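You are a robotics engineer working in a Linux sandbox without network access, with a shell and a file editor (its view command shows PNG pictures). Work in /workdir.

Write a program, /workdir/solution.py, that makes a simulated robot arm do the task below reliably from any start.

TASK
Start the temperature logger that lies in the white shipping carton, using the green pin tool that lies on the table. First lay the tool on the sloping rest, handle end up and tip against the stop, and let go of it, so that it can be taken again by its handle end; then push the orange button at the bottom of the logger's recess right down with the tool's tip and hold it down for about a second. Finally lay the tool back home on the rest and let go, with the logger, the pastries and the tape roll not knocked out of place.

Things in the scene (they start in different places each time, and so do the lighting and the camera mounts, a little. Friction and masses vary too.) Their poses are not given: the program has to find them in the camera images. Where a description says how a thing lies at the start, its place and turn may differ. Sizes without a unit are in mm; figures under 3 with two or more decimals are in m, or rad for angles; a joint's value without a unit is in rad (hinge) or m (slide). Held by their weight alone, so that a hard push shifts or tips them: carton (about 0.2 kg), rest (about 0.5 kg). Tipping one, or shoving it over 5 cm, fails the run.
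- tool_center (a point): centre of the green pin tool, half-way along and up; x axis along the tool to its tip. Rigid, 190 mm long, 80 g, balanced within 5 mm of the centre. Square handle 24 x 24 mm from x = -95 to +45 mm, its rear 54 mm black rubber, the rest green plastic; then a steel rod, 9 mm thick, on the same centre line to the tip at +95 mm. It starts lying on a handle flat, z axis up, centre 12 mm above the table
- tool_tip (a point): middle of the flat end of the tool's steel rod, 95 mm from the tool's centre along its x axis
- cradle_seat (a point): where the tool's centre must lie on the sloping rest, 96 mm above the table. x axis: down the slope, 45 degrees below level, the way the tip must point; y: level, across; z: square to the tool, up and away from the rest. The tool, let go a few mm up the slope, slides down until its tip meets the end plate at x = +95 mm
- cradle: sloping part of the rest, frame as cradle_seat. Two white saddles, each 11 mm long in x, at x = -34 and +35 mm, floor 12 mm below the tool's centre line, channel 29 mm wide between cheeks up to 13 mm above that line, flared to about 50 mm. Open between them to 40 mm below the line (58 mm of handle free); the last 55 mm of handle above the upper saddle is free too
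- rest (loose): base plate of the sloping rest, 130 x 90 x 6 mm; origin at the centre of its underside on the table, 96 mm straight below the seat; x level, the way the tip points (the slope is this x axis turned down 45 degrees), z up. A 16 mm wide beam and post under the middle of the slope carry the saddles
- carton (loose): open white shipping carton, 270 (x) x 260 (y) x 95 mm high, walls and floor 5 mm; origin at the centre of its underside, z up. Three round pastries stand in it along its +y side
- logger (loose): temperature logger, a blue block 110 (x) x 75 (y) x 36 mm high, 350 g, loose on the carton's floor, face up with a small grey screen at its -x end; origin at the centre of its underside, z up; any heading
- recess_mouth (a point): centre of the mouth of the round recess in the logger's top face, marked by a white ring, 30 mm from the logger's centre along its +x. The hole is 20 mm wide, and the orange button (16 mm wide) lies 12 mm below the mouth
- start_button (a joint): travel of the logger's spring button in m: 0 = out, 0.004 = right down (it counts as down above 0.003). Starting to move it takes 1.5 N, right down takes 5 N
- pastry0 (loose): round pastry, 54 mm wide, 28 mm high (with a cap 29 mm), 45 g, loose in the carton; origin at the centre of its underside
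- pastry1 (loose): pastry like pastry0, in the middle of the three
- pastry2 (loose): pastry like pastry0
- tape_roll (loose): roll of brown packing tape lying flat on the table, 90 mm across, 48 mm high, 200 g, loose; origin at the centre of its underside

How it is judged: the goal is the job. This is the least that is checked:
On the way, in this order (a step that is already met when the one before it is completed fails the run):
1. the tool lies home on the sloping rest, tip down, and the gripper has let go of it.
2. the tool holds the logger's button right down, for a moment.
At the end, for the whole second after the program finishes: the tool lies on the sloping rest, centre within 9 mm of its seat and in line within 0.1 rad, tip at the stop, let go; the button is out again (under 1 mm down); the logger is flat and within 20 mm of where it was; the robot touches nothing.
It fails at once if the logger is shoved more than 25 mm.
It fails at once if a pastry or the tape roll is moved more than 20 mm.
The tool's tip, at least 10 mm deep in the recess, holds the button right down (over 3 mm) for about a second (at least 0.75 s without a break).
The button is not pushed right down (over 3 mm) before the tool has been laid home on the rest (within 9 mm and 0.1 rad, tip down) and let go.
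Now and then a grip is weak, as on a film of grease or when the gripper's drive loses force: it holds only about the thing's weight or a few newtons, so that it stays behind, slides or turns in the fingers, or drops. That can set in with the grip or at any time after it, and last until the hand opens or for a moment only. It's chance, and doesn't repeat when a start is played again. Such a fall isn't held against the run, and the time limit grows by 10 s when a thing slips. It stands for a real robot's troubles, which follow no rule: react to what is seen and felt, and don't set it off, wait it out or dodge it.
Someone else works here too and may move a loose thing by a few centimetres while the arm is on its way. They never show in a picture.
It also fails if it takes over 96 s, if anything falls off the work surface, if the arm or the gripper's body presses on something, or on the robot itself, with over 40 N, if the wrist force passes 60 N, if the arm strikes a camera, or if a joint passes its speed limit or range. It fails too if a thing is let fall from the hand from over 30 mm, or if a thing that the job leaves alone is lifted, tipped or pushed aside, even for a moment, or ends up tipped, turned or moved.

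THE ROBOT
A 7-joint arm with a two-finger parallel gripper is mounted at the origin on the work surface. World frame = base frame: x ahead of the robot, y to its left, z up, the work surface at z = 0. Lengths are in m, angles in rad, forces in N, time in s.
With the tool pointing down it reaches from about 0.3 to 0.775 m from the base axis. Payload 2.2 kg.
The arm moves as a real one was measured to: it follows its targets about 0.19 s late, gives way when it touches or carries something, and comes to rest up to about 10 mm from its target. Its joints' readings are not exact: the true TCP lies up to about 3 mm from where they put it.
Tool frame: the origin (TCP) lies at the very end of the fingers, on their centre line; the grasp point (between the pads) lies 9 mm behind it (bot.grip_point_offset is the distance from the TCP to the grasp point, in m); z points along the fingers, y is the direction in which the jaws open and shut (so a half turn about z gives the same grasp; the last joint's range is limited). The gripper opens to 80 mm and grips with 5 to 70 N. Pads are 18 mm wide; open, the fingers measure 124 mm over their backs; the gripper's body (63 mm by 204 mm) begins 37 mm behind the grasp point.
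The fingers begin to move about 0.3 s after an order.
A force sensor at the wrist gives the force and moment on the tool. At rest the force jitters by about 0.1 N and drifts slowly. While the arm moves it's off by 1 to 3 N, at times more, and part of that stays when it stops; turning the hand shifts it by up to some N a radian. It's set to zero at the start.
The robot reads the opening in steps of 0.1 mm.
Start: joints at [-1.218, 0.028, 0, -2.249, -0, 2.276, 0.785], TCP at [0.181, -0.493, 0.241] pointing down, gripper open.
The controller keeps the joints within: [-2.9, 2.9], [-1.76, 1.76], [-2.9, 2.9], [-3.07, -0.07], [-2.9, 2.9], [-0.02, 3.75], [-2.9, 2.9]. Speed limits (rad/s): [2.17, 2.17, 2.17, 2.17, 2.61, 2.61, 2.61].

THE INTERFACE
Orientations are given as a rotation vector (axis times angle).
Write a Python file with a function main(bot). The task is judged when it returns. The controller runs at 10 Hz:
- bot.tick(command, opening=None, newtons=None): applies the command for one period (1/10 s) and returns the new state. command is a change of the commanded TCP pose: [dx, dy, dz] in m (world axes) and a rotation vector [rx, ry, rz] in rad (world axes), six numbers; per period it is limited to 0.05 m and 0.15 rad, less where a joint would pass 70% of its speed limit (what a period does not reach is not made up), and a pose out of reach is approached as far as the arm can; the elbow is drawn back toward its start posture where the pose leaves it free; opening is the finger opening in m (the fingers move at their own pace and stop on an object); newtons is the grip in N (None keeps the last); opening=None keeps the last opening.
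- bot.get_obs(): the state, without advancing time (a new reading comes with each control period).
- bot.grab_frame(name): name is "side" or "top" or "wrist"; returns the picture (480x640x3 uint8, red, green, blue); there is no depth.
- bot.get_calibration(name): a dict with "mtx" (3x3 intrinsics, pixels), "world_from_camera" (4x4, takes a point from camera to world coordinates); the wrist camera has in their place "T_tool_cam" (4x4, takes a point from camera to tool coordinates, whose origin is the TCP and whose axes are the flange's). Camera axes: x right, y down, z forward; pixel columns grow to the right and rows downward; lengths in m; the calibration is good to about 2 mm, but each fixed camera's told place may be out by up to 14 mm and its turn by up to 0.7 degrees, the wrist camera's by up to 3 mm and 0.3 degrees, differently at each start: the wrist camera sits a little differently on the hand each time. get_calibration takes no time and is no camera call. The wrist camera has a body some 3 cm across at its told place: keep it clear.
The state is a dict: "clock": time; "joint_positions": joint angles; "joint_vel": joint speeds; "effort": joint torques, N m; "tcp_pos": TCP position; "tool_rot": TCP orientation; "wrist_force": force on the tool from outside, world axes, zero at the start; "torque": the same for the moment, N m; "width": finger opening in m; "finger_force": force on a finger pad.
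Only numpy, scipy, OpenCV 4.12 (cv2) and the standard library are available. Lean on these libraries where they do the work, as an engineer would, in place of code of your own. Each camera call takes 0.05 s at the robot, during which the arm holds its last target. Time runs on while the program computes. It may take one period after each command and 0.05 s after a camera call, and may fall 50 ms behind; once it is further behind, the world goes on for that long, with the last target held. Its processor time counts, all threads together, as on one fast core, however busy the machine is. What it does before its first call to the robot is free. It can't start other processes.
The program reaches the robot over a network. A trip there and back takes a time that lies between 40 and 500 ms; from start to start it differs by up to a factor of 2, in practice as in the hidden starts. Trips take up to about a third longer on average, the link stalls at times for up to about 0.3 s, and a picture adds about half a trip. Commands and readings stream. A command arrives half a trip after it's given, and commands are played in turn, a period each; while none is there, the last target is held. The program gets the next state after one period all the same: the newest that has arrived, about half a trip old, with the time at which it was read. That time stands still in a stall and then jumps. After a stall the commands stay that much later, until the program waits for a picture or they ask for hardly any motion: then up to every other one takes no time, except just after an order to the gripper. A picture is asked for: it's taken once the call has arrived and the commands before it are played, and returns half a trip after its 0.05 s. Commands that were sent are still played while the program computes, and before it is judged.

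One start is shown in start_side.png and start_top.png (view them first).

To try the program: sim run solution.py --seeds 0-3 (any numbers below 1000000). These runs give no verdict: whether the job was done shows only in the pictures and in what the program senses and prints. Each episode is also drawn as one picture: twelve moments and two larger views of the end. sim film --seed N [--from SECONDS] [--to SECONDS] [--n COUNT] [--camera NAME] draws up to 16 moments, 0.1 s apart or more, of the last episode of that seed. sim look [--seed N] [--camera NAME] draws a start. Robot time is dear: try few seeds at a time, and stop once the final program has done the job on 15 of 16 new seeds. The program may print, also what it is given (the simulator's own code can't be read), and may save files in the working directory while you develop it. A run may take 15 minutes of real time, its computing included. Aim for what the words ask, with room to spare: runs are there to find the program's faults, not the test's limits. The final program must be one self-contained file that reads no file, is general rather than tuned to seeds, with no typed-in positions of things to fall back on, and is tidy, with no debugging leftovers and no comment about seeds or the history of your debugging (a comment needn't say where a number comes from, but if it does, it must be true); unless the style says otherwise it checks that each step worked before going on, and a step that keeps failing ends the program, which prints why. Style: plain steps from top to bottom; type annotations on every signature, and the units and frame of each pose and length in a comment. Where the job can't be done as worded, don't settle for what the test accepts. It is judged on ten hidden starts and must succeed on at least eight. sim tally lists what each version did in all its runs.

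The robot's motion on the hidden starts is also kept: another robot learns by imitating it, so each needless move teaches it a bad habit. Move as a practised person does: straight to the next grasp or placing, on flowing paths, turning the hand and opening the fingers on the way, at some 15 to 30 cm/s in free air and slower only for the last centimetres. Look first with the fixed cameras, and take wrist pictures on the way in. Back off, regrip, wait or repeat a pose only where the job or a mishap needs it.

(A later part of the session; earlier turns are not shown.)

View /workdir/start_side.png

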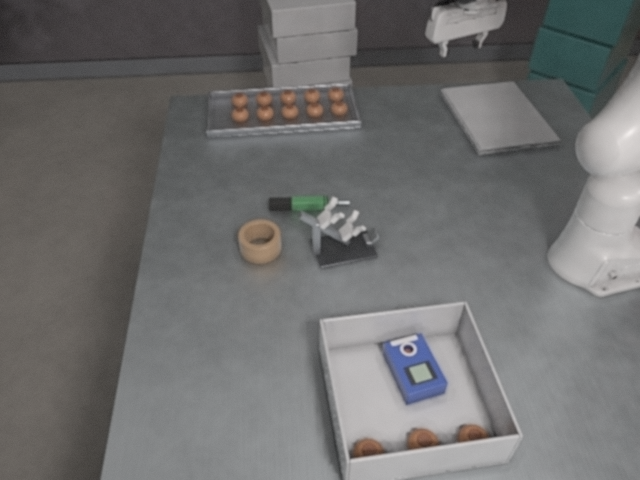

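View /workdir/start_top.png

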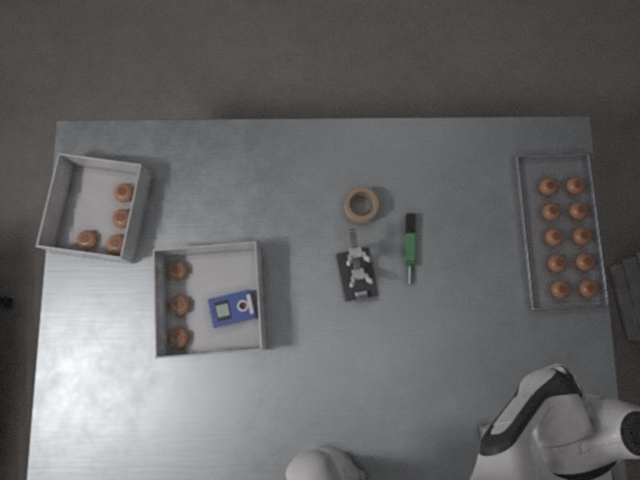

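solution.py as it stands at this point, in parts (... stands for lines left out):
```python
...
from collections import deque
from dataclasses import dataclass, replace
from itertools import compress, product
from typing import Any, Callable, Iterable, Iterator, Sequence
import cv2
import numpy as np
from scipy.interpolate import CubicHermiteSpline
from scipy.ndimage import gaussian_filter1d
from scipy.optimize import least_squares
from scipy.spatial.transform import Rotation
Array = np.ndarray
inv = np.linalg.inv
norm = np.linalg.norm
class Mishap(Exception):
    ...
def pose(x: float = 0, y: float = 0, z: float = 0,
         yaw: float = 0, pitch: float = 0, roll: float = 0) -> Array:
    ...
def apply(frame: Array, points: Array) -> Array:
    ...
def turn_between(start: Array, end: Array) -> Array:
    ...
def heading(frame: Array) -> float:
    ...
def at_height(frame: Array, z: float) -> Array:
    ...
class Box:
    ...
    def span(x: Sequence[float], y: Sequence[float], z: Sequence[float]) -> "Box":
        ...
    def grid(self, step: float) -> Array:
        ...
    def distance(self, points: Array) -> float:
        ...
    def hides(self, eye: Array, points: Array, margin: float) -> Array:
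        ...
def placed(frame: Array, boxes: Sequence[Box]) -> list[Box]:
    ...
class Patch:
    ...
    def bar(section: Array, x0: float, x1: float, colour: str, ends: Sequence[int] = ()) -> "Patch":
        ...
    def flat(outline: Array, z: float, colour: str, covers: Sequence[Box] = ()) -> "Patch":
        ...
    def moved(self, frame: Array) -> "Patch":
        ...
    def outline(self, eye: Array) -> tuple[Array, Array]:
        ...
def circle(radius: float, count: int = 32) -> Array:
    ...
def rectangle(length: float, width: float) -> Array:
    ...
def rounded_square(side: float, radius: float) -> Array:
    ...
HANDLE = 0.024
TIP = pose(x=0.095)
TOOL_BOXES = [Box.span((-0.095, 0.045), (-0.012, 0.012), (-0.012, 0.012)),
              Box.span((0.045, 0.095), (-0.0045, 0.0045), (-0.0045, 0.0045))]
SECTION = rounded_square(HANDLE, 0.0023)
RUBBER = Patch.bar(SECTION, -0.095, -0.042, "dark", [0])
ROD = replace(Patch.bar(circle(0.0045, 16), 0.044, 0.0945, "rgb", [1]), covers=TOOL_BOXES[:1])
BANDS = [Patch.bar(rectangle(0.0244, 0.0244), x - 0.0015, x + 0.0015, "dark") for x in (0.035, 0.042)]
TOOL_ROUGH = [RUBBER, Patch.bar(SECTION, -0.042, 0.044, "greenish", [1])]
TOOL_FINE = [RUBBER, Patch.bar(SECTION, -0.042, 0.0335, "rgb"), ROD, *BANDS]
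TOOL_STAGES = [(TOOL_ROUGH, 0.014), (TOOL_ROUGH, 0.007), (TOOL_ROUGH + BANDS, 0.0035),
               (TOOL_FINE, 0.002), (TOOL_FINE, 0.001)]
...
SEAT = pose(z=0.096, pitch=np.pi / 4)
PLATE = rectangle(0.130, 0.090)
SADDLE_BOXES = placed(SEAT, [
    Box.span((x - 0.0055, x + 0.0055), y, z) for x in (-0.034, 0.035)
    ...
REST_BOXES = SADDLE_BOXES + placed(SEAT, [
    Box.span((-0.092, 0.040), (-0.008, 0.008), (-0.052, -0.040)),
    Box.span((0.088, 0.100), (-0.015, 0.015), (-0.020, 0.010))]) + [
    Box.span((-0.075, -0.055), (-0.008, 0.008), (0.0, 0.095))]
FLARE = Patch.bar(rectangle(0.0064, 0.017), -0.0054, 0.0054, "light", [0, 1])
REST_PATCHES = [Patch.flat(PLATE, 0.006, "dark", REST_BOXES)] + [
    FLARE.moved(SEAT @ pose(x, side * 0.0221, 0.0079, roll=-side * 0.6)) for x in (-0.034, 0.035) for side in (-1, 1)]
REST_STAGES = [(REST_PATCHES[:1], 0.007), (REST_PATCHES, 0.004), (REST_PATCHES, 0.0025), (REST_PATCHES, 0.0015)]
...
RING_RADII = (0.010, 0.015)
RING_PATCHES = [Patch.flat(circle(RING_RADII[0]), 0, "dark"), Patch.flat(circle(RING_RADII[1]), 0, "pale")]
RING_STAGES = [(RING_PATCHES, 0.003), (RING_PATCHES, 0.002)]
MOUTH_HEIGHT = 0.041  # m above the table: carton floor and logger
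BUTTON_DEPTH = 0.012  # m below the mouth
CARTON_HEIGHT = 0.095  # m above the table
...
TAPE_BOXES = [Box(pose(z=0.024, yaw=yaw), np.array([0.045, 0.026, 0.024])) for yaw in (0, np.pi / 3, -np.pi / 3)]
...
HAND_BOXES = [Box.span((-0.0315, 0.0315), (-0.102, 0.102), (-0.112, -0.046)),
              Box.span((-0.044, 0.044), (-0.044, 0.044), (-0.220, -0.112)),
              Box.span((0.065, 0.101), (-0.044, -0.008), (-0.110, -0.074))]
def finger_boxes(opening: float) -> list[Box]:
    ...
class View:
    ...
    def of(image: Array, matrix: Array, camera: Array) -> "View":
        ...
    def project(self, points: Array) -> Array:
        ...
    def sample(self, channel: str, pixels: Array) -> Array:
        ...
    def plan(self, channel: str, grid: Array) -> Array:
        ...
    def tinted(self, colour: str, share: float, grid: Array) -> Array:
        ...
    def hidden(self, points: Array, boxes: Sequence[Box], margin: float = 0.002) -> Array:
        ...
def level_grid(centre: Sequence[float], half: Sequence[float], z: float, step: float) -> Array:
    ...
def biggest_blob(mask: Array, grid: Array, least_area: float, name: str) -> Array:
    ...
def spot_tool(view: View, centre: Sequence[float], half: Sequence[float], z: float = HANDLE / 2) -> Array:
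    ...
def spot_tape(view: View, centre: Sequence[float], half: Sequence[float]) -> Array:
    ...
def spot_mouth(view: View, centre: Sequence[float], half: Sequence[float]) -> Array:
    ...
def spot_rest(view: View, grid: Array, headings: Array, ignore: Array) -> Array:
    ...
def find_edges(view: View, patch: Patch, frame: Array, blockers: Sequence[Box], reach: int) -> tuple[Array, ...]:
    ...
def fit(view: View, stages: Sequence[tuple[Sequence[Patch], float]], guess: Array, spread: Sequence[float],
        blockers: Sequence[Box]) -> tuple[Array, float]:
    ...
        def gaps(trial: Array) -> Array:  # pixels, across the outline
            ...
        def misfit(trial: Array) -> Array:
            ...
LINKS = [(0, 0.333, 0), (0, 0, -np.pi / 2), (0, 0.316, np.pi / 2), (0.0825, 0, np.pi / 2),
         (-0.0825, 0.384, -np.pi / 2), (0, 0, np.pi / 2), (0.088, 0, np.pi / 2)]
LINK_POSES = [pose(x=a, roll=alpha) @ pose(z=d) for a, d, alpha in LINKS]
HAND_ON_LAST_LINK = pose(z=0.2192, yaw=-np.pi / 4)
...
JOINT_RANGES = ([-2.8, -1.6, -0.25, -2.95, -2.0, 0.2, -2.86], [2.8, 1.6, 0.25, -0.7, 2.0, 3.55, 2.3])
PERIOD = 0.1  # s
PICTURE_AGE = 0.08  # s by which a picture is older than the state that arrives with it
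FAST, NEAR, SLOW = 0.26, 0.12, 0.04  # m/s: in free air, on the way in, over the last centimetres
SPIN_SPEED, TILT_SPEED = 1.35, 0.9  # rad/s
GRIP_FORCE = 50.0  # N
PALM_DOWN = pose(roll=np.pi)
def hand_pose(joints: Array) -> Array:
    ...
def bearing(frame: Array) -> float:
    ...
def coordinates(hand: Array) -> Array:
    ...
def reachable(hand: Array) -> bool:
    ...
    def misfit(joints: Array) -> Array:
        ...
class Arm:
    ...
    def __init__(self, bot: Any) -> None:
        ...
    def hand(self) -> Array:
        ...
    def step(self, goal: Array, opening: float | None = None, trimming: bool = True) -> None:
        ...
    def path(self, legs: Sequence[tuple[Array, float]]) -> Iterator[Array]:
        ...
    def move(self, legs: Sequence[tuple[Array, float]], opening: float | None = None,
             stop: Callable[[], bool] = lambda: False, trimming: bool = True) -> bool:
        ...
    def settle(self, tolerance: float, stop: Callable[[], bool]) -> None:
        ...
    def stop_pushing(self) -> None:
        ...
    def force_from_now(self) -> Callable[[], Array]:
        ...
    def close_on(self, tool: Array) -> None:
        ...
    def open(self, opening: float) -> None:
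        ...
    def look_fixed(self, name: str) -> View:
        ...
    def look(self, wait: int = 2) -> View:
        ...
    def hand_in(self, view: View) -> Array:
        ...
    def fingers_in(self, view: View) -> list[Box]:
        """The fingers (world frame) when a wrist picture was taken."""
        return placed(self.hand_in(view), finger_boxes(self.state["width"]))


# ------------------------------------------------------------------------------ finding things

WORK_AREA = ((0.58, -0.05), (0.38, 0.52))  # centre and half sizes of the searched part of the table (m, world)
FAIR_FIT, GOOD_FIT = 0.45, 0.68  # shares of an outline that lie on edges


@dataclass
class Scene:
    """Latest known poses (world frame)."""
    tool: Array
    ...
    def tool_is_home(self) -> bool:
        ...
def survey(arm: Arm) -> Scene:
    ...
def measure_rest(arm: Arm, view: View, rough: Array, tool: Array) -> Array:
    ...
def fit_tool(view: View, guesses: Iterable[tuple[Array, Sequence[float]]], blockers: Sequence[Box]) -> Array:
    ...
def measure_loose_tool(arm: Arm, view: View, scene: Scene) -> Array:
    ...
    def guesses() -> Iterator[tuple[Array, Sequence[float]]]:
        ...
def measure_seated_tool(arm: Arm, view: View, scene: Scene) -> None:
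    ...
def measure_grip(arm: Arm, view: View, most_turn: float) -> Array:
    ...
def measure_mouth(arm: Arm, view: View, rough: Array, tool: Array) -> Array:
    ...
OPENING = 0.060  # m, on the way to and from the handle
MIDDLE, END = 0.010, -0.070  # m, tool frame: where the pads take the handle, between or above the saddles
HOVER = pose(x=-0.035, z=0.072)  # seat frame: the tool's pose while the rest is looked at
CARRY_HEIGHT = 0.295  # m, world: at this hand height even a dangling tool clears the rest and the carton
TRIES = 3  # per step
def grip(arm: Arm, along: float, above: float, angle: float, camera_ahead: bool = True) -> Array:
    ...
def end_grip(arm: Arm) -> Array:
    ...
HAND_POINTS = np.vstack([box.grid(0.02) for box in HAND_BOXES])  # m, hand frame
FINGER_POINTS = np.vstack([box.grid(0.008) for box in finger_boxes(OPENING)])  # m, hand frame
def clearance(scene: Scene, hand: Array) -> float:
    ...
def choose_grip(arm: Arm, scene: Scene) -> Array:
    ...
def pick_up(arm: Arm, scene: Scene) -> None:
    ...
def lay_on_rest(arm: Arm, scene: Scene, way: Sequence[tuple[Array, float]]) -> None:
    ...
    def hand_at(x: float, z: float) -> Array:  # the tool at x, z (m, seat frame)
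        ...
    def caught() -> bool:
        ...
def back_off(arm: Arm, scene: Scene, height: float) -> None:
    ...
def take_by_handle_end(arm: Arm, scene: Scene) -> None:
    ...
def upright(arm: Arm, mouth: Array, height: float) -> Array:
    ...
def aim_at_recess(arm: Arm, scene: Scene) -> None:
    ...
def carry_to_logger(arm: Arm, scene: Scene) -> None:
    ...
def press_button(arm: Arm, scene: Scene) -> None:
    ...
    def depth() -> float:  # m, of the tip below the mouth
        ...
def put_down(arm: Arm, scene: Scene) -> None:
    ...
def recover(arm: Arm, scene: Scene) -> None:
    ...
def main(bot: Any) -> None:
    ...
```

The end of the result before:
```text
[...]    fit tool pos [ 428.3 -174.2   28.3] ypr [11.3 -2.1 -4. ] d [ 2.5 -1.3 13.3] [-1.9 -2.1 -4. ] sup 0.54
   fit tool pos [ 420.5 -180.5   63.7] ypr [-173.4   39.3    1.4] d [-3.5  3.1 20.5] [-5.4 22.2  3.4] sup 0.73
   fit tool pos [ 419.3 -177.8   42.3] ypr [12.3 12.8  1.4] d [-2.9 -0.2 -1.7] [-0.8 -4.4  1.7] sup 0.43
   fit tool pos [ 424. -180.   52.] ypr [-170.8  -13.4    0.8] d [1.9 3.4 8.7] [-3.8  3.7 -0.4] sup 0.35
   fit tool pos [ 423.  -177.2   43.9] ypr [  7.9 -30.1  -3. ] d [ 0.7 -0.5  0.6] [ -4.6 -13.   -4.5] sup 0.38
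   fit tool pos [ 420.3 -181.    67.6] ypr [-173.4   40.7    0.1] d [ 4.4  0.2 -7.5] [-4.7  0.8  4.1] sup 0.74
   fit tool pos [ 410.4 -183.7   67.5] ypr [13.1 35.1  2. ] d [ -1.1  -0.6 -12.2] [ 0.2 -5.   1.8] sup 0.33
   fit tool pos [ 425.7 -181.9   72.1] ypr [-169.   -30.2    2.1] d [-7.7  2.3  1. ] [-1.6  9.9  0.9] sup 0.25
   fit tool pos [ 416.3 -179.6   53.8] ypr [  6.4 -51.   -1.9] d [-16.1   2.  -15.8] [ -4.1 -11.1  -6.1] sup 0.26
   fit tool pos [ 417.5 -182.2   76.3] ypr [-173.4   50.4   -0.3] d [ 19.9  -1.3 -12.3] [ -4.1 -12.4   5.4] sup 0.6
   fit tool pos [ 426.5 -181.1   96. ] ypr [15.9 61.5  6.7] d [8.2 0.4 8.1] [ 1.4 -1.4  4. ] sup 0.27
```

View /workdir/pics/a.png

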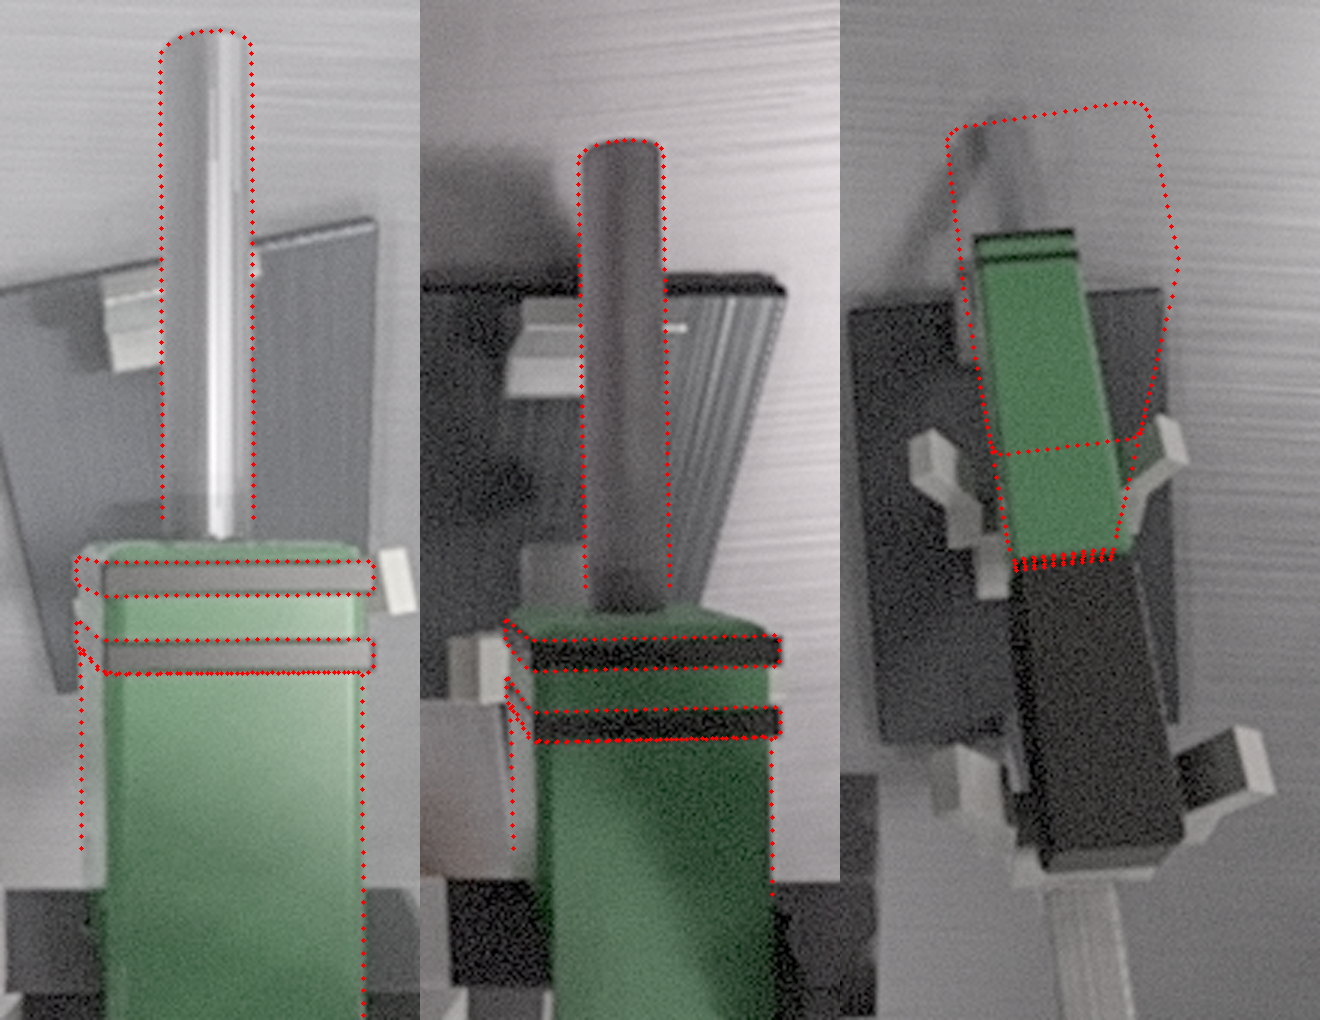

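```bash
cd /workdir; sed -i 's/GOOD_FIT = 0.45, 0.68/GOOD_FIT = 0.45, 0.62/' solution.py; sim run dev.py --seeds 0,1,3,10 2>&1 | cut -c1-170
```

```text
seed 0: ran (34.77 s, 0.89 s of it while the program computed)
  peaks (forces smoothed over 0.04 s; joint_speed as a share of its limit): {'wrist_N': 9.99, 'joint_speed': 0.64}
  printed:
    0.0 pick_up
       fit tool pos [ 622.  -242.4   10.6] ypr [-155.3    0.     0. ] d [ 0.6  0.7 -1.4] [0.3 0.  0. ] sup 0.74
      7.5 close_on err [ 4.6 -0.  -1.6] [0.7 0.  0.2] F [ 0.4 -0.7 -0.2] w 0.023738000000000002 ff 49.9 q [-0.58  1.21  0.55 -1.06 -0.89  1.51 -2.72]
    7.5 lay_on_rest
       fit tool pos [ 430.5 -168.5  172.2] ypr [-179.    40.4   -2.1] d [-2.2 -0.1  2.5] [ 0.3 -0.3  0.1] sup 0.82
       held [21.8  0.  -2.9] 52.0 tip [59.5 -0.4 42.8]
       fit rest pos [ 444.4 -169.7   -0.3] ypr [-176.9   -0.3    0.3] d [ 1.7  0.6 -0.3] [-0.9 -0.3  0.3] sup 0.93
      12.8 settle err [-0.2  0.3 -2.9] [ 0.1 -0.  -0. ] F [ 0.5 -0.4 -0.6] w 0.023738000000000002 ff 49.9 q [-0.64  0.21  0.25 -2.59 -0.    2.89 -2.81]
       seat offset [-6.2  0.3  3.9]
      13.3 open err [-1.2  0.5  0.5] [0.1 0.1 0.1] F [ 0.3 -1.1  0.1] w 0.03289 ff 0.0 q [-0.64  0.22  0.24 -2.58 -0.01  2.9  -2.81]
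    13.3 back_off
       fit rest pos [ 445.4 -171.1   -1.3] ypr [-177.    -0.3    1.1] d [-1.1 -2.5 -1.3] [-0.1 -0.3  1.1] sup 0.76
       fit tool pos [ 445.  -171.6   93.7] ypr [-176.1   44.7    2.3] d [ 1.4  2.2 -0. ] [-0.2  0.1  0.9] sup 0.93
    15.0 take_by_handle_end
      17.0 close_on err [-1.5  1.7  1.1] [ 0.5 -0.6 -0.2] F [ 0.2 -0.4  0.8] w 0.023452 ff 49.8 q [-0.37  0.33  0.08 -2.11 -0.18  2.18 -2.57]
       fit tool pos [ 431.8 -174.9  118.1] ypr [-177.2   45.1    2.8] d [-0.5 -1.6  0.7] [-0.9  0.1  0. ] sup 0.79
       held [-62.1   0.6  -7.1] 29.3 tip [ 82.9   3.1 133.6]
    17.8 carry_to_logger
       fit tool pos [508.8 212.6 218.3] ypr [112.2  87.9 -91.8] d [ 1.8  0.  -0.7] [ 0.   0.9 -0.1] sup 0.81
       held [-63.8   0.7  -7.3] 28.4 tip [ 81.9   3.1 136.2]
       fit ring pos [534.7 215.4  40.4] ypr [ 0.  0. -0.] d [ 0.4  0.7 -0.6] [ 0.  0. -0.] sup 0.94
    21.9 press_button
       fit tool pos [536.5 216.3 153.7] ypr [-107.5   89.8   50.7] d [-1.1  0.1  0.7] [ 0.  -0.1 -0. ] sup 0.77
       held [-62.7   0.6  -7.8] 28.5 tip [ 82.2   2.9 134.9]
       fit ring pos [533.8 217.   40.4] ypr [ 0.  0. -0.] d [ 1.6  0.5 -0.6] [ 0.  0. -0.] sup 0.94
    25.6 lay_on_rest
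       fit tool pos [ 417.5 -165.3  172.1] ypr [-175.7   43.5    3.1] d [-0.6  0.  -0.1] [ 0.1 -0.9 -0.1] sup 0.85
       held [-62.3   0.7  -6.8] 29.4 tip [ 83.    2.6 133.7]
       fit rest pos [ 445.4 -175.5    0.7] ypr [-177.2   -0.     0.7] d [-4.   0.6  0.7] [-0.2 -0.   0.7] sup 0.89
      31.5 settle err [-0.5  0.2 -2.7] [-0.4 -0.  -0.1] F [ 0.2 -0.7 -0.6] w 0.023452 ff 49.8 q [-0.19  0.32 -0.11 -2.1  -0.09  2.16 -2.65]
       seat offset [-6.2  0.1  3.6]
      32.1 open err [-1.2  0.2 -2.5] [-0.6  0.2 -0. ] F [ 0.5 -0.7 -0.1] w 0.032747 ff 0.0 q [-0.2   0.32 -0.1  -2.1  -0.09  2.16 -2.65]
    32.1 back_off
       fit rest pos [ 446.  -175.3   -1.7] ypr [-177.9   -0.3    1.1] d [-0.6 -0.2 -1.7] [-0.8 -0.3  1.1] sup 0.77
       fit tool pos [ 445.5 -174.6   93.9] ypr [-178.5   44.7    1. ] d [1.  1.1 0.4] [-1.2  0.   0.6] sup 0.93
    done: the logger is started and the tool lies home on the rest
    /workdir/data/r1799218761.5.pkl
seed 1: ran (38.89 s, 0.95 s of it while the program computed)
  peaks (forces smoothed over 0.04 s; joint_speed as a share of its limit): {'wrist_N': 8.47, 'joint_speed': 0.61}
  printed:
    0.0 pick_up
       fit tool pos [ 574.2 -335.     9. ] ypr [96.8  0.2  0. ] d [-3.2  0.3 -3. ] [-0.7  0.2  0. ] sup 0.71
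      5.8 close_on err [-0.8 -0.   2. ] [ 0.  -0.   0.1] F [-0.  -0.1 -0.4] w 0.023738000000000002 ff 49.7 q [-0.76  1.01  0.2  -1.33  0.22  1.97  1.49]
    5.8 lay_on_rest
       fit tool pos [377.4 -74.5 174. ] ypr [-168.    44.    -0.7] d [-1.  -2.7  2.4] [-0.8  0.3  0.6] sup 0.68
       held [15.3  2.8 -6.9] -59.7 tip [-72.2  -4.1  34.2]
       fit rest pos [423.  -91.   -0.4] ypr [-167.5   -0.3   -0.2] d [ 2.1 -3.7 -0.4] [-2.5 -0.3 -0.2] sup 1.0
      11.5 settle err [ 0.1  1.1 -2.9] [-0.   0.1  0.1] F [ 0.4  0.2 -0.9] w 0.023738000000000002 ff 49.7 q [-0.25  0.15  0.13 -2.7   0.86  3.05 -0.42]
       seat offset [-5.8  1.1  4.3]
      12.0 open err [-0.9  0.3  0. ] [-0.   0.1  0. ] F [0.6 0.2 0.1] w 0.03146 ff 0.0 q [-0.29  0.16  0.17 -2.69  0.86  3.06 -0.42]
    12.0 back_off
       fit rest pos [ 424.3 -100.5   -0.4] ypr [-166.9   -0.     0.7] d [-1.8 -2.1 -0.4] [ 0.5 -0.   0.7] sup 0.54
       fit tool pos [423.6 -99.2  94. ] ypr [-167.1   45.     0.5] d [ 1.5 -0.3 -0.8] [-0.6  0.   0.1] sup 0.81
    16.1 take_by_handle_end
      18.2 close_on err [-0.1  0.4 -1.9] [-0.1  0.1 -0.5] F [-1.  -0.   0.8] w 0.023595 ff 49.3 q [-0.13  0.21 -0.03 -2.28 -0.12  2.25 -2.65]
       fit tool pos [ 415.2 -103.2  113. ] ypr [-168.9   45.    -0.2] d [-0.1  0.7 -0.4] [-1.4 -0.2  0.4] sup 0.76
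       held [-63.5  -2.3  -2.4] 30.3 tip [ 82.1   1.6 135.6]
    19.1 carry_to_logger
       fit tool pos [612.9 187.  218.3] ypr [-176.8   88.2  -13.8] d [-0.5  0.2  0.7] [0.  0.  0.3] sup 0.78
       held [-63.1  -2.5  -3.1] 30.3 tip [ 82.5   1.3 134.9]
       fit ring pos [670.3 177.1  40.6] ypr [-0.  0. -0.] d [ 1.4 -1.  -0.4] [-0.  0. -0.] sup 0.89
    23.1 press_button
       fit tool pos [671.2 183.1 149.2] ypr [-62.3  89.9 102.7] d [ 0.2 -0.  -0.2] [ 0.1 -0.1  0.1] sup 0.79
       held [-63.3  -2.4  -2.9] 30.4 tip [ 82.6   1.2 135.1]
       fit ring pos [669.7 178.4  40.6] ypr [-0.  0. -0.] d [ 2.2 -0.5 -0.4] [-0.  0. -0.] sup 0.86
    26.7 lay_on_rest
       fit tool pos [392.8 -98.6 171.5] ypr [-166.6   44.2    0.1] d [ 0.7 -0.2 -1. ] [-0.1 -0.3  0.1] sup 0.8
       held [-64.1  -2.3  -1.6] 30.6 tip [ 82.5   1.5 136. ]
       fit rest pos [ 425.2 -103.2    0.5] ypr [-167.8   -0.     0.9] d [-1.1 -1.1  0.5] [-0.9 -0.   0.9] sup 0.84
      32.3 settle err [-0.4  0.1 -0. ] [-0.   0.1  0. ] F [-2.1  0.4  2.1] w 0.023595 ff 49.4 q [-0.06  0.17 -0.1  -2.28 -0.14  2.22 -2.65]
       seat offset [-8.2  2.4  8.9]
    the tool caught on the rest
       fit tool pos [ 419.2 -107.4  133.3] ypr [-167.1   46.7    2.3] d [-0.7  0.   0.7] [-0.1  0.3  0.1] sup 0.76
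       held [-63.4  -2.4  -2.6] 30.4 tip [ 82.3   1.7 135.3]
       fit rest pos [ 429.6 -103.    -1.2] ypr [-166.5   -0.2    0.9] d [-0.5 -0.1 -1.2] [-2.6 -0.2  0.9] sup 0.79
      35.6 settle err [-1.2  1.  -4.2] [-0.1  0.2 -0.2] F [-0.4 -0.1 -0.5] w 0.023595 ff 49.4 q [-0.09  0.2  -0.05 -2.27 -0.14  2.23 -2.67]
       seat offset [-7.6  1.4  4.1]
      36.2 open err [-2.   0.7  1. ] [-0.1  0.1 -0.5] F [-0.7  0.3  0.3] w 0.039325 ff 0.0 q [-0.09  0.21 -0.05 -2.26 -0.14  2.24 -2.67]
    36.2 back_off
       fit rest pos [ 429.4 -103.3   -1.3] ypr [-166.5   -0.3    1. ] d [ 0.3  0.2 -1.3] [-0.  -0.3  1. ] sup 0.75
       fit tool pos [ 429.1 -103.2   93.6] ypr [-166.    44.7    1.1] d [ 1.4  1.4 -0.2] [-0.3 -0.   0. ] sup 0.93
    done: the logger is started and the tool lies home on the rest
    /workdir/data/r1799218765.1.pkl
seed 3: ran (39.09 s, 0.97 s of it while the program computed)
  peaks (forces smoothed over 0.04 s; joint_speed as a share of its limit): {'wrist_N': 8.04, 'joint_speed': 0.61}; upsets: ['pin_tool was moved 25 mm at 2.3 s']
  printed:
    0.0 pick_up
       fit tool pos [ 602.2 -260.9   10.9] ypr [168.7   0.1   0. ] d [ 1.  -0.9 -1.1] [0.4 0.1 0. ] sup 0.95
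      7.1 close_on err [ 5.3 -1.8 -2.8] [-0.  -0.   0.4] F [-0.3 -0.4  0.4] w 0.023738000000000002 ff 49.6 q [-0.36  1.05 -0.03 -1.19 -0.06  1.72 -2.51]
    7.1 lay_on_rest
       fit tool pos [ 529.8 -100.4  167.6] ypr [171.7  43.   -6.8] d [-0.1  0.7  2.5] [ 0.8 -0.1  0.2] sup 0.78
       held [20.  -0.9 -2.3] 60.0 tip [66.1 -1.9 35.5]
       fit rest pos [555.7 -92.5   0.3] ypr [173.8  -0.4   0.2] d [-3.7  0.1  0.3] [-1.2 -0.4  0.2] sup 0.75
      11.8 settle err [ 0.  -0.2  0.4] [-0.1  0.   0.1] F [-1.6 -0.2  0.4] w 0.023738000000000002 ff 49.6 q [-0.22  0.33  0.05 -2.4  -0.    2.98 -2.41]
       seat offset [-9.6  1.6 10.8]
    the tool caught on the rest
       fit tool pos [546.2 -92.  136.7] ypr [173.4  46.    0.1] d [ 0.  -0.   0.2] [-0.  -0.   0.1] sup 0.86
       held [20.  -0.9 -2.6] 60.0 tip [66.3 -1.9 35.2]
       fit rest pos [560.3 -92.3  -0.5] ypr [175.7  -0.4   0.2] d [-4.6 -0.4 -0.5] [-2.  -0.4  0.2] sup 0.59
      14.9 settle err [ 0.6  0.5 -6. ] [-0.1 -0.4 -0.1] F [-0.6 -0.6 -0.9] w 0.023738000000000002 ff 49.6 q [-0.25  0.36  0.08 -2.37  0.03  2.98 -2.48]
       seat offset [-7.9  0.6  6.5]
    the tool caught on the rest
       fit tool pos [554.4 -91.2 130.8] ypr [175.8  46.7   0.5] d [0.  0.1 0.2] [-0.2  0.1  0.2] sup 0.8
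       held [20.  -1.  -2.7] 59.9 tip [66.3 -1.7 35.2]
       fit rest pos [560.6 -92.1  -0.7] ypr [175.7  -0.3   0.3] d [-4.3 -0.5 -0.7] [-0.  -0.3  0.3] sup 0.56
      18.5 settle err [-0.2 -0.4 -3.3] [-0.3 -0.5  0.1] F [ 0.3 -0.3 -1. ] w 0.023738000000000002 ff 49.6 q [-0.23  0.37  0.07 -2.36  0.05  2.97 -2.5 ]
       seat offset [-6.5 -0.3  4. ]
      19.0 open err [-1.9  0.2 -0.3] [-0.1  0.   0.1] F [-0.  -0.2 -0.4] w 0.03289 ff 0.0 q [-0.23  0.38  0.06 -2.36  0.05  3.   -2.5 ]
    19.0 back_off
       fit rest pos [562.1 -96.2  -1.1] ypr [174.9  -0.3   0.8] d [-1.5  0.  -1.1] [-0.8 -0.3  0.8] sup 0.64
       fit tool pos [561.8 -94.   94.5] ypr [176.9  44.7   2.8] d [ 0.9 -0.8  0.5] [0.8 0.  0.9] sup 0.9
    20.8 take_by_handle_end
      22.8 close_on err [-2.7  2.4  1.1] [ 0.2 -0.4 -0.3] F [ 0.  -0.5  0.2] w 0.023452 ff 49.6 q [-0.12  0.59 -0.03 -1.67 -0.04  1.99 -2.39]
       fit tool pos [548.7 -92.4 119. ] ypr [175.4  45.5   1.5] d [-0.4 -1.   0.8] [-1.1  0.4 -0.2] sup 0.85
       held [-63.1  -0.2  -8.6] 29.2 tip [ 84.6   2.8 133.8]
    23.6 carry_to_logger
       fit tool pos [532.1 161.  215.8] ypr [118.2  83.5 -79.9] d [ 1.2 -0.  -0.4] [ 0.   0.4 -0. ] sup 0.8
       held [-64.2  -0.2  -8.6] 28.8 tip [ 84.2   2.8 135.4]
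       fit ring pos [563.7 165.   40.1] ypr [ 0.  0. -0.] d [-0.8 -0.4 -0.9] [ 0.  0. -0.] sup 0.89
    27.4 press_button
       fit tool pos [561.6 158.6 157.3] ypr [-100.    89.2   64.6] d [-0.6  0.   0.3] [ 0.1 -0.3 -0.1] sup 0.82
       held [-63.6  -0.1  -8.6] 29.1 tip [ 84.6   2.6 134.4]
       fit ring pos [562.9 166.9  40.4] ypr [-0.  0. -0.] d [ 0.8 -0.7 -0.6] [-0.  0. -0.] sup 0.88
    30.8 lay_on_rest
       fit tool pos [534.9 -90.7 168.7] ypr [177.4  44.2   4.5] d [-0.5  0.1  0.1] [-0.1 -0.1 -0.1] sup 0.89
       held [-63.1  -0.2  -8.5] 29.2 tip [ 84.5   2.7 133.9]
       fit rest pos [563.  -97.2   0.5] ypr [175.2   0.    0.8] d [-1.   0.9  0.5] [0.3 0.  0.8] sup 0.85
      35.8 settle err [-0.8 -0.4 -2.5] [-0.5  0.1 -0.3] F [ 0.7 -0.6 -1. ] w 0.023452 ff 49.6 q [-0.09  0.59 -0.07 -1.64 -0.01  1.97 -2.43]
       seat offset [-6.3 -0.5  3.1]
      36.3 open err [-1.2 -0.6 -2.2] [-0.6  0.2 -0.2] F [-0.1 -0.3  0. ] w 0.032032000000000005 ff 0.0 q [-0.1   0.59 -0.06 -1.64 -0.01  1.97 -2.43]
    36.3 back_off
       fit rest pos [561.8 -97.1  -1.3] ypr [174.8  -0.3   0.8] d [-2.8 -0.3 -1.3] [-0.4 -0.3  0.8] sup 0.61
       fit tool pos [561.4 -95.2  93.8] ypr [174.1  44.8   0.8] d [ 1.3 -0.5  0.1] [-1.   0.1  0.7] sup 0.87
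    done: the logger is started and the tool lies home on the rest
    /workdir/data/r1799218764.0.pkl
seed 10: ran (39.13 s, 0.88 s of it while the program computed)
  peaks (forces smoothed over 0.04 s; joint_speed as a share of its limit): {'wrist_N': 8.8, 'joint_speed': 0.58}
  printed:
    0.0 pick_up
       fit tool pos [ 550.  -265.4    9.2] ypr [169.7  -0.1   0.1] d [-4.1 -0.1 -2.8] [-0.8 -0.1  0.1] sup 0.78
      6.1 close_on err [ 3.7 -1.5 -1.1] [ 0.3 -0.   0.3] F [-0.3 -0.1 -0.5] w 0.023738000000000002 ff 49.8 q [-0.42  0.9   0.   -1.48 -0.13  1.87  0.63]
    6.1 lay_on_rest
       fit tool pos [ 426.4 -165.1  170.9] ypr [-171.6   40.6   -1.8] d [-2.4 -2.7 -0.5] [-0.1 -2.9  0.1] sup 0.93
       held [20.6  2.8 -2.1] -62.9 tip [-67.1  -2.9  32. ]
       fit rest pos [ 460.8 -165.6   -2.9] ypr [-167.7   -0.3   -0.1] d [-2.3 -3.1 -2.9] [ 2.3 -0.3 -0.1] sup 0.87
      11.5 settle err [ 0.9  0.9 -3.6] [-0.2  0.1  0.2] F [ 0.1 -0.5 -1. ] w 0.023738000000000002 ff 50.0 q [-0.47  0.24  0.18 -2.54  0.9   3.   -0.61]
       seat offset [-5.8  0.7  5.3]
      12.2 open err [-1.1  0.1 -0.6] [-0.1  0.4  0.2] F [ 0.3 -0.4  0.4] w 0.036179 ff 0.0 q [-0.51  0.26  0.22 -2.54  0.91  3.02 -0.62]
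    12.2 back_off
       fit rest pos [ 461.9 -174.1   -1.4] ypr [-167.3   -0.1    0.7] d [-1.   0.8 -1.4] [ 0.3 -0.1  0.7] sup 0.66
       fit tool pos [ 461.1 -172.9   92.9] ypr [-166.7   44.9    0.9] d [ 1.7 -0.2 -0.8] [-0.   0.  -0.1] sup 0.91
    16.3 take_by_handle_end
      18.3 close_on err [ 0.4  0.6 -2.1] [0.2 0.1 0. ] F [-0.1  0.   0.3] w 0.023595 ff 49.5 q [-0.36  0.33  0.1  -2.09 -0.2   2.19 -2.71]
       fit tool pos [ 454.6 -181.9  108.9] ypr [-167.8   44.8    1.7] d [-0.1  0.9 -1.1] [-1.1 -0.4  0.3] sup 0.81
       held [-63.4  -2.1  -0.9] 30.5 tip [ 81.3   0.9 136. ]
    19.2 carry_to_logger
       fit tool pos [528.2 198.5 220. ] ypr [-179.1   88.8  -19.2] d [ 0.4  0.2 -0.2] [ 0.3 -0.4  0.1] sup 0.83
       held [-63.8  -2.   -0.2] 31.0 tip [ 82.    0.2 136. ]
       fit ring pos [566.7 199.8  40.3] ypr [ 0.  0. -0.] d [-0.   1.3 -0.7] [ 0.  0. -0.] sup 0.94
    23.3 press_button
       fit tool pos [566.4 202.1 151.8] ypr [131.9  89.7 -67.5] d [-0.  -0.1  0.1] [-0.2  0.2  0.2] sup 0.82
       held [-63.8  -2.   -0.5] 30.8 tip [ 81.7   0.6 136.2]
       fit ring pos [565.9 201.   40.3] ypr [-0.  0. -0.] d [-0.4  1.8 -0.7] [-0.  0. -0.] sup 0.89
    26.9 lay_on_rest
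       fit tool pos [ 434.7 -173.   171.4] ypr [-167.1   43.9    0.2] d [-0.2  0.1  0. ] [-0.1  0.1  0.2] sup 0.86
       held [-63.5  -2.3  -0.7] 30.6 tip [ 81.4   0.7 136.1]
       fit rest pos [ 462.6 -181.7    0.2] ypr [-168.2    0.1    0.9] d [-4.7  0.7  0.2] [-0.9  0.1  0.9] sup 0.74
      32.6 settle err [-0.2  0.2 -0.1] [-0.   0.   0.1] F [-1.3 -0.   0.2] w 0.023595 ff 49.6 q [-0.14  0.3  -0.14 -2.1  -0.13  2.18 -2.78]
       seat offset [-6.1  1.3  9.1]
    the tool caught on the rest
       fit tool pos [ 457.1 -187.6  134.1] ypr [-168.1   46.6    2.1] d [-0.2 -0.1  0.2] [-0.1  0.   0.1] sup 0.82
       held [-63.4  -2.3  -0.9] 30.6 tip [ 81.4   0.9 135.9]
       fit rest pos [ 466.9 -181.7   -2.3] ypr [-168.1   -0.2    1. ] d [-0.2  0.  -2.3] [ 0.1 -0.2  1. ] sup 0.84
      36.0 settle err [-0.6  0.9 -4.3] [ 0.  -0.1 -0.6] F [-0.2  0.5 -0.7] w 0.023595 ff 49.6 q [-0.19  0.33 -0.09 -2.07 -0.14  2.18 -2.78]
       seat offset [-7.3  1.5  4.8]
      36.5 open err [-2.   0.9  1.1] [ 0.1  0.1 -0.6] F [-0.1  0.   0.2] w 0.031174 ff 0.0 q [-0.19  0.34 -0.09 -2.07 -0.14  2.19 -2.78]
    36.5 back_off
       fit rest pos [ 466.6 -182.1   -2.9] ypr [-168.1   -0.3    1. ] d [-3.6  1.2 -2.9] [ 0.  -0.3  1. ] sup 0.77
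       fit tool pos [ 466.2 -182.    92.1] ypr [-167.5   44.6    1.1] d [ 1.4  1.5 -0.1] [-0.3 -0.  -0. ] sup 0.91
    done: the logger is started and the tool lies home on the rest
    /workdir/data/r1799218764.4.pkl
seed 0 drawn, picture: /workdir/pics/film_22_0.png
seed 1 drawn, picture: /workdir/pics/film_22_1.png
seed 3 drawn, picture: /workdir/pics/film_22_3.png
seed 10 drawn, picture: /workdir/pics/film_22_10.png
4 run
```

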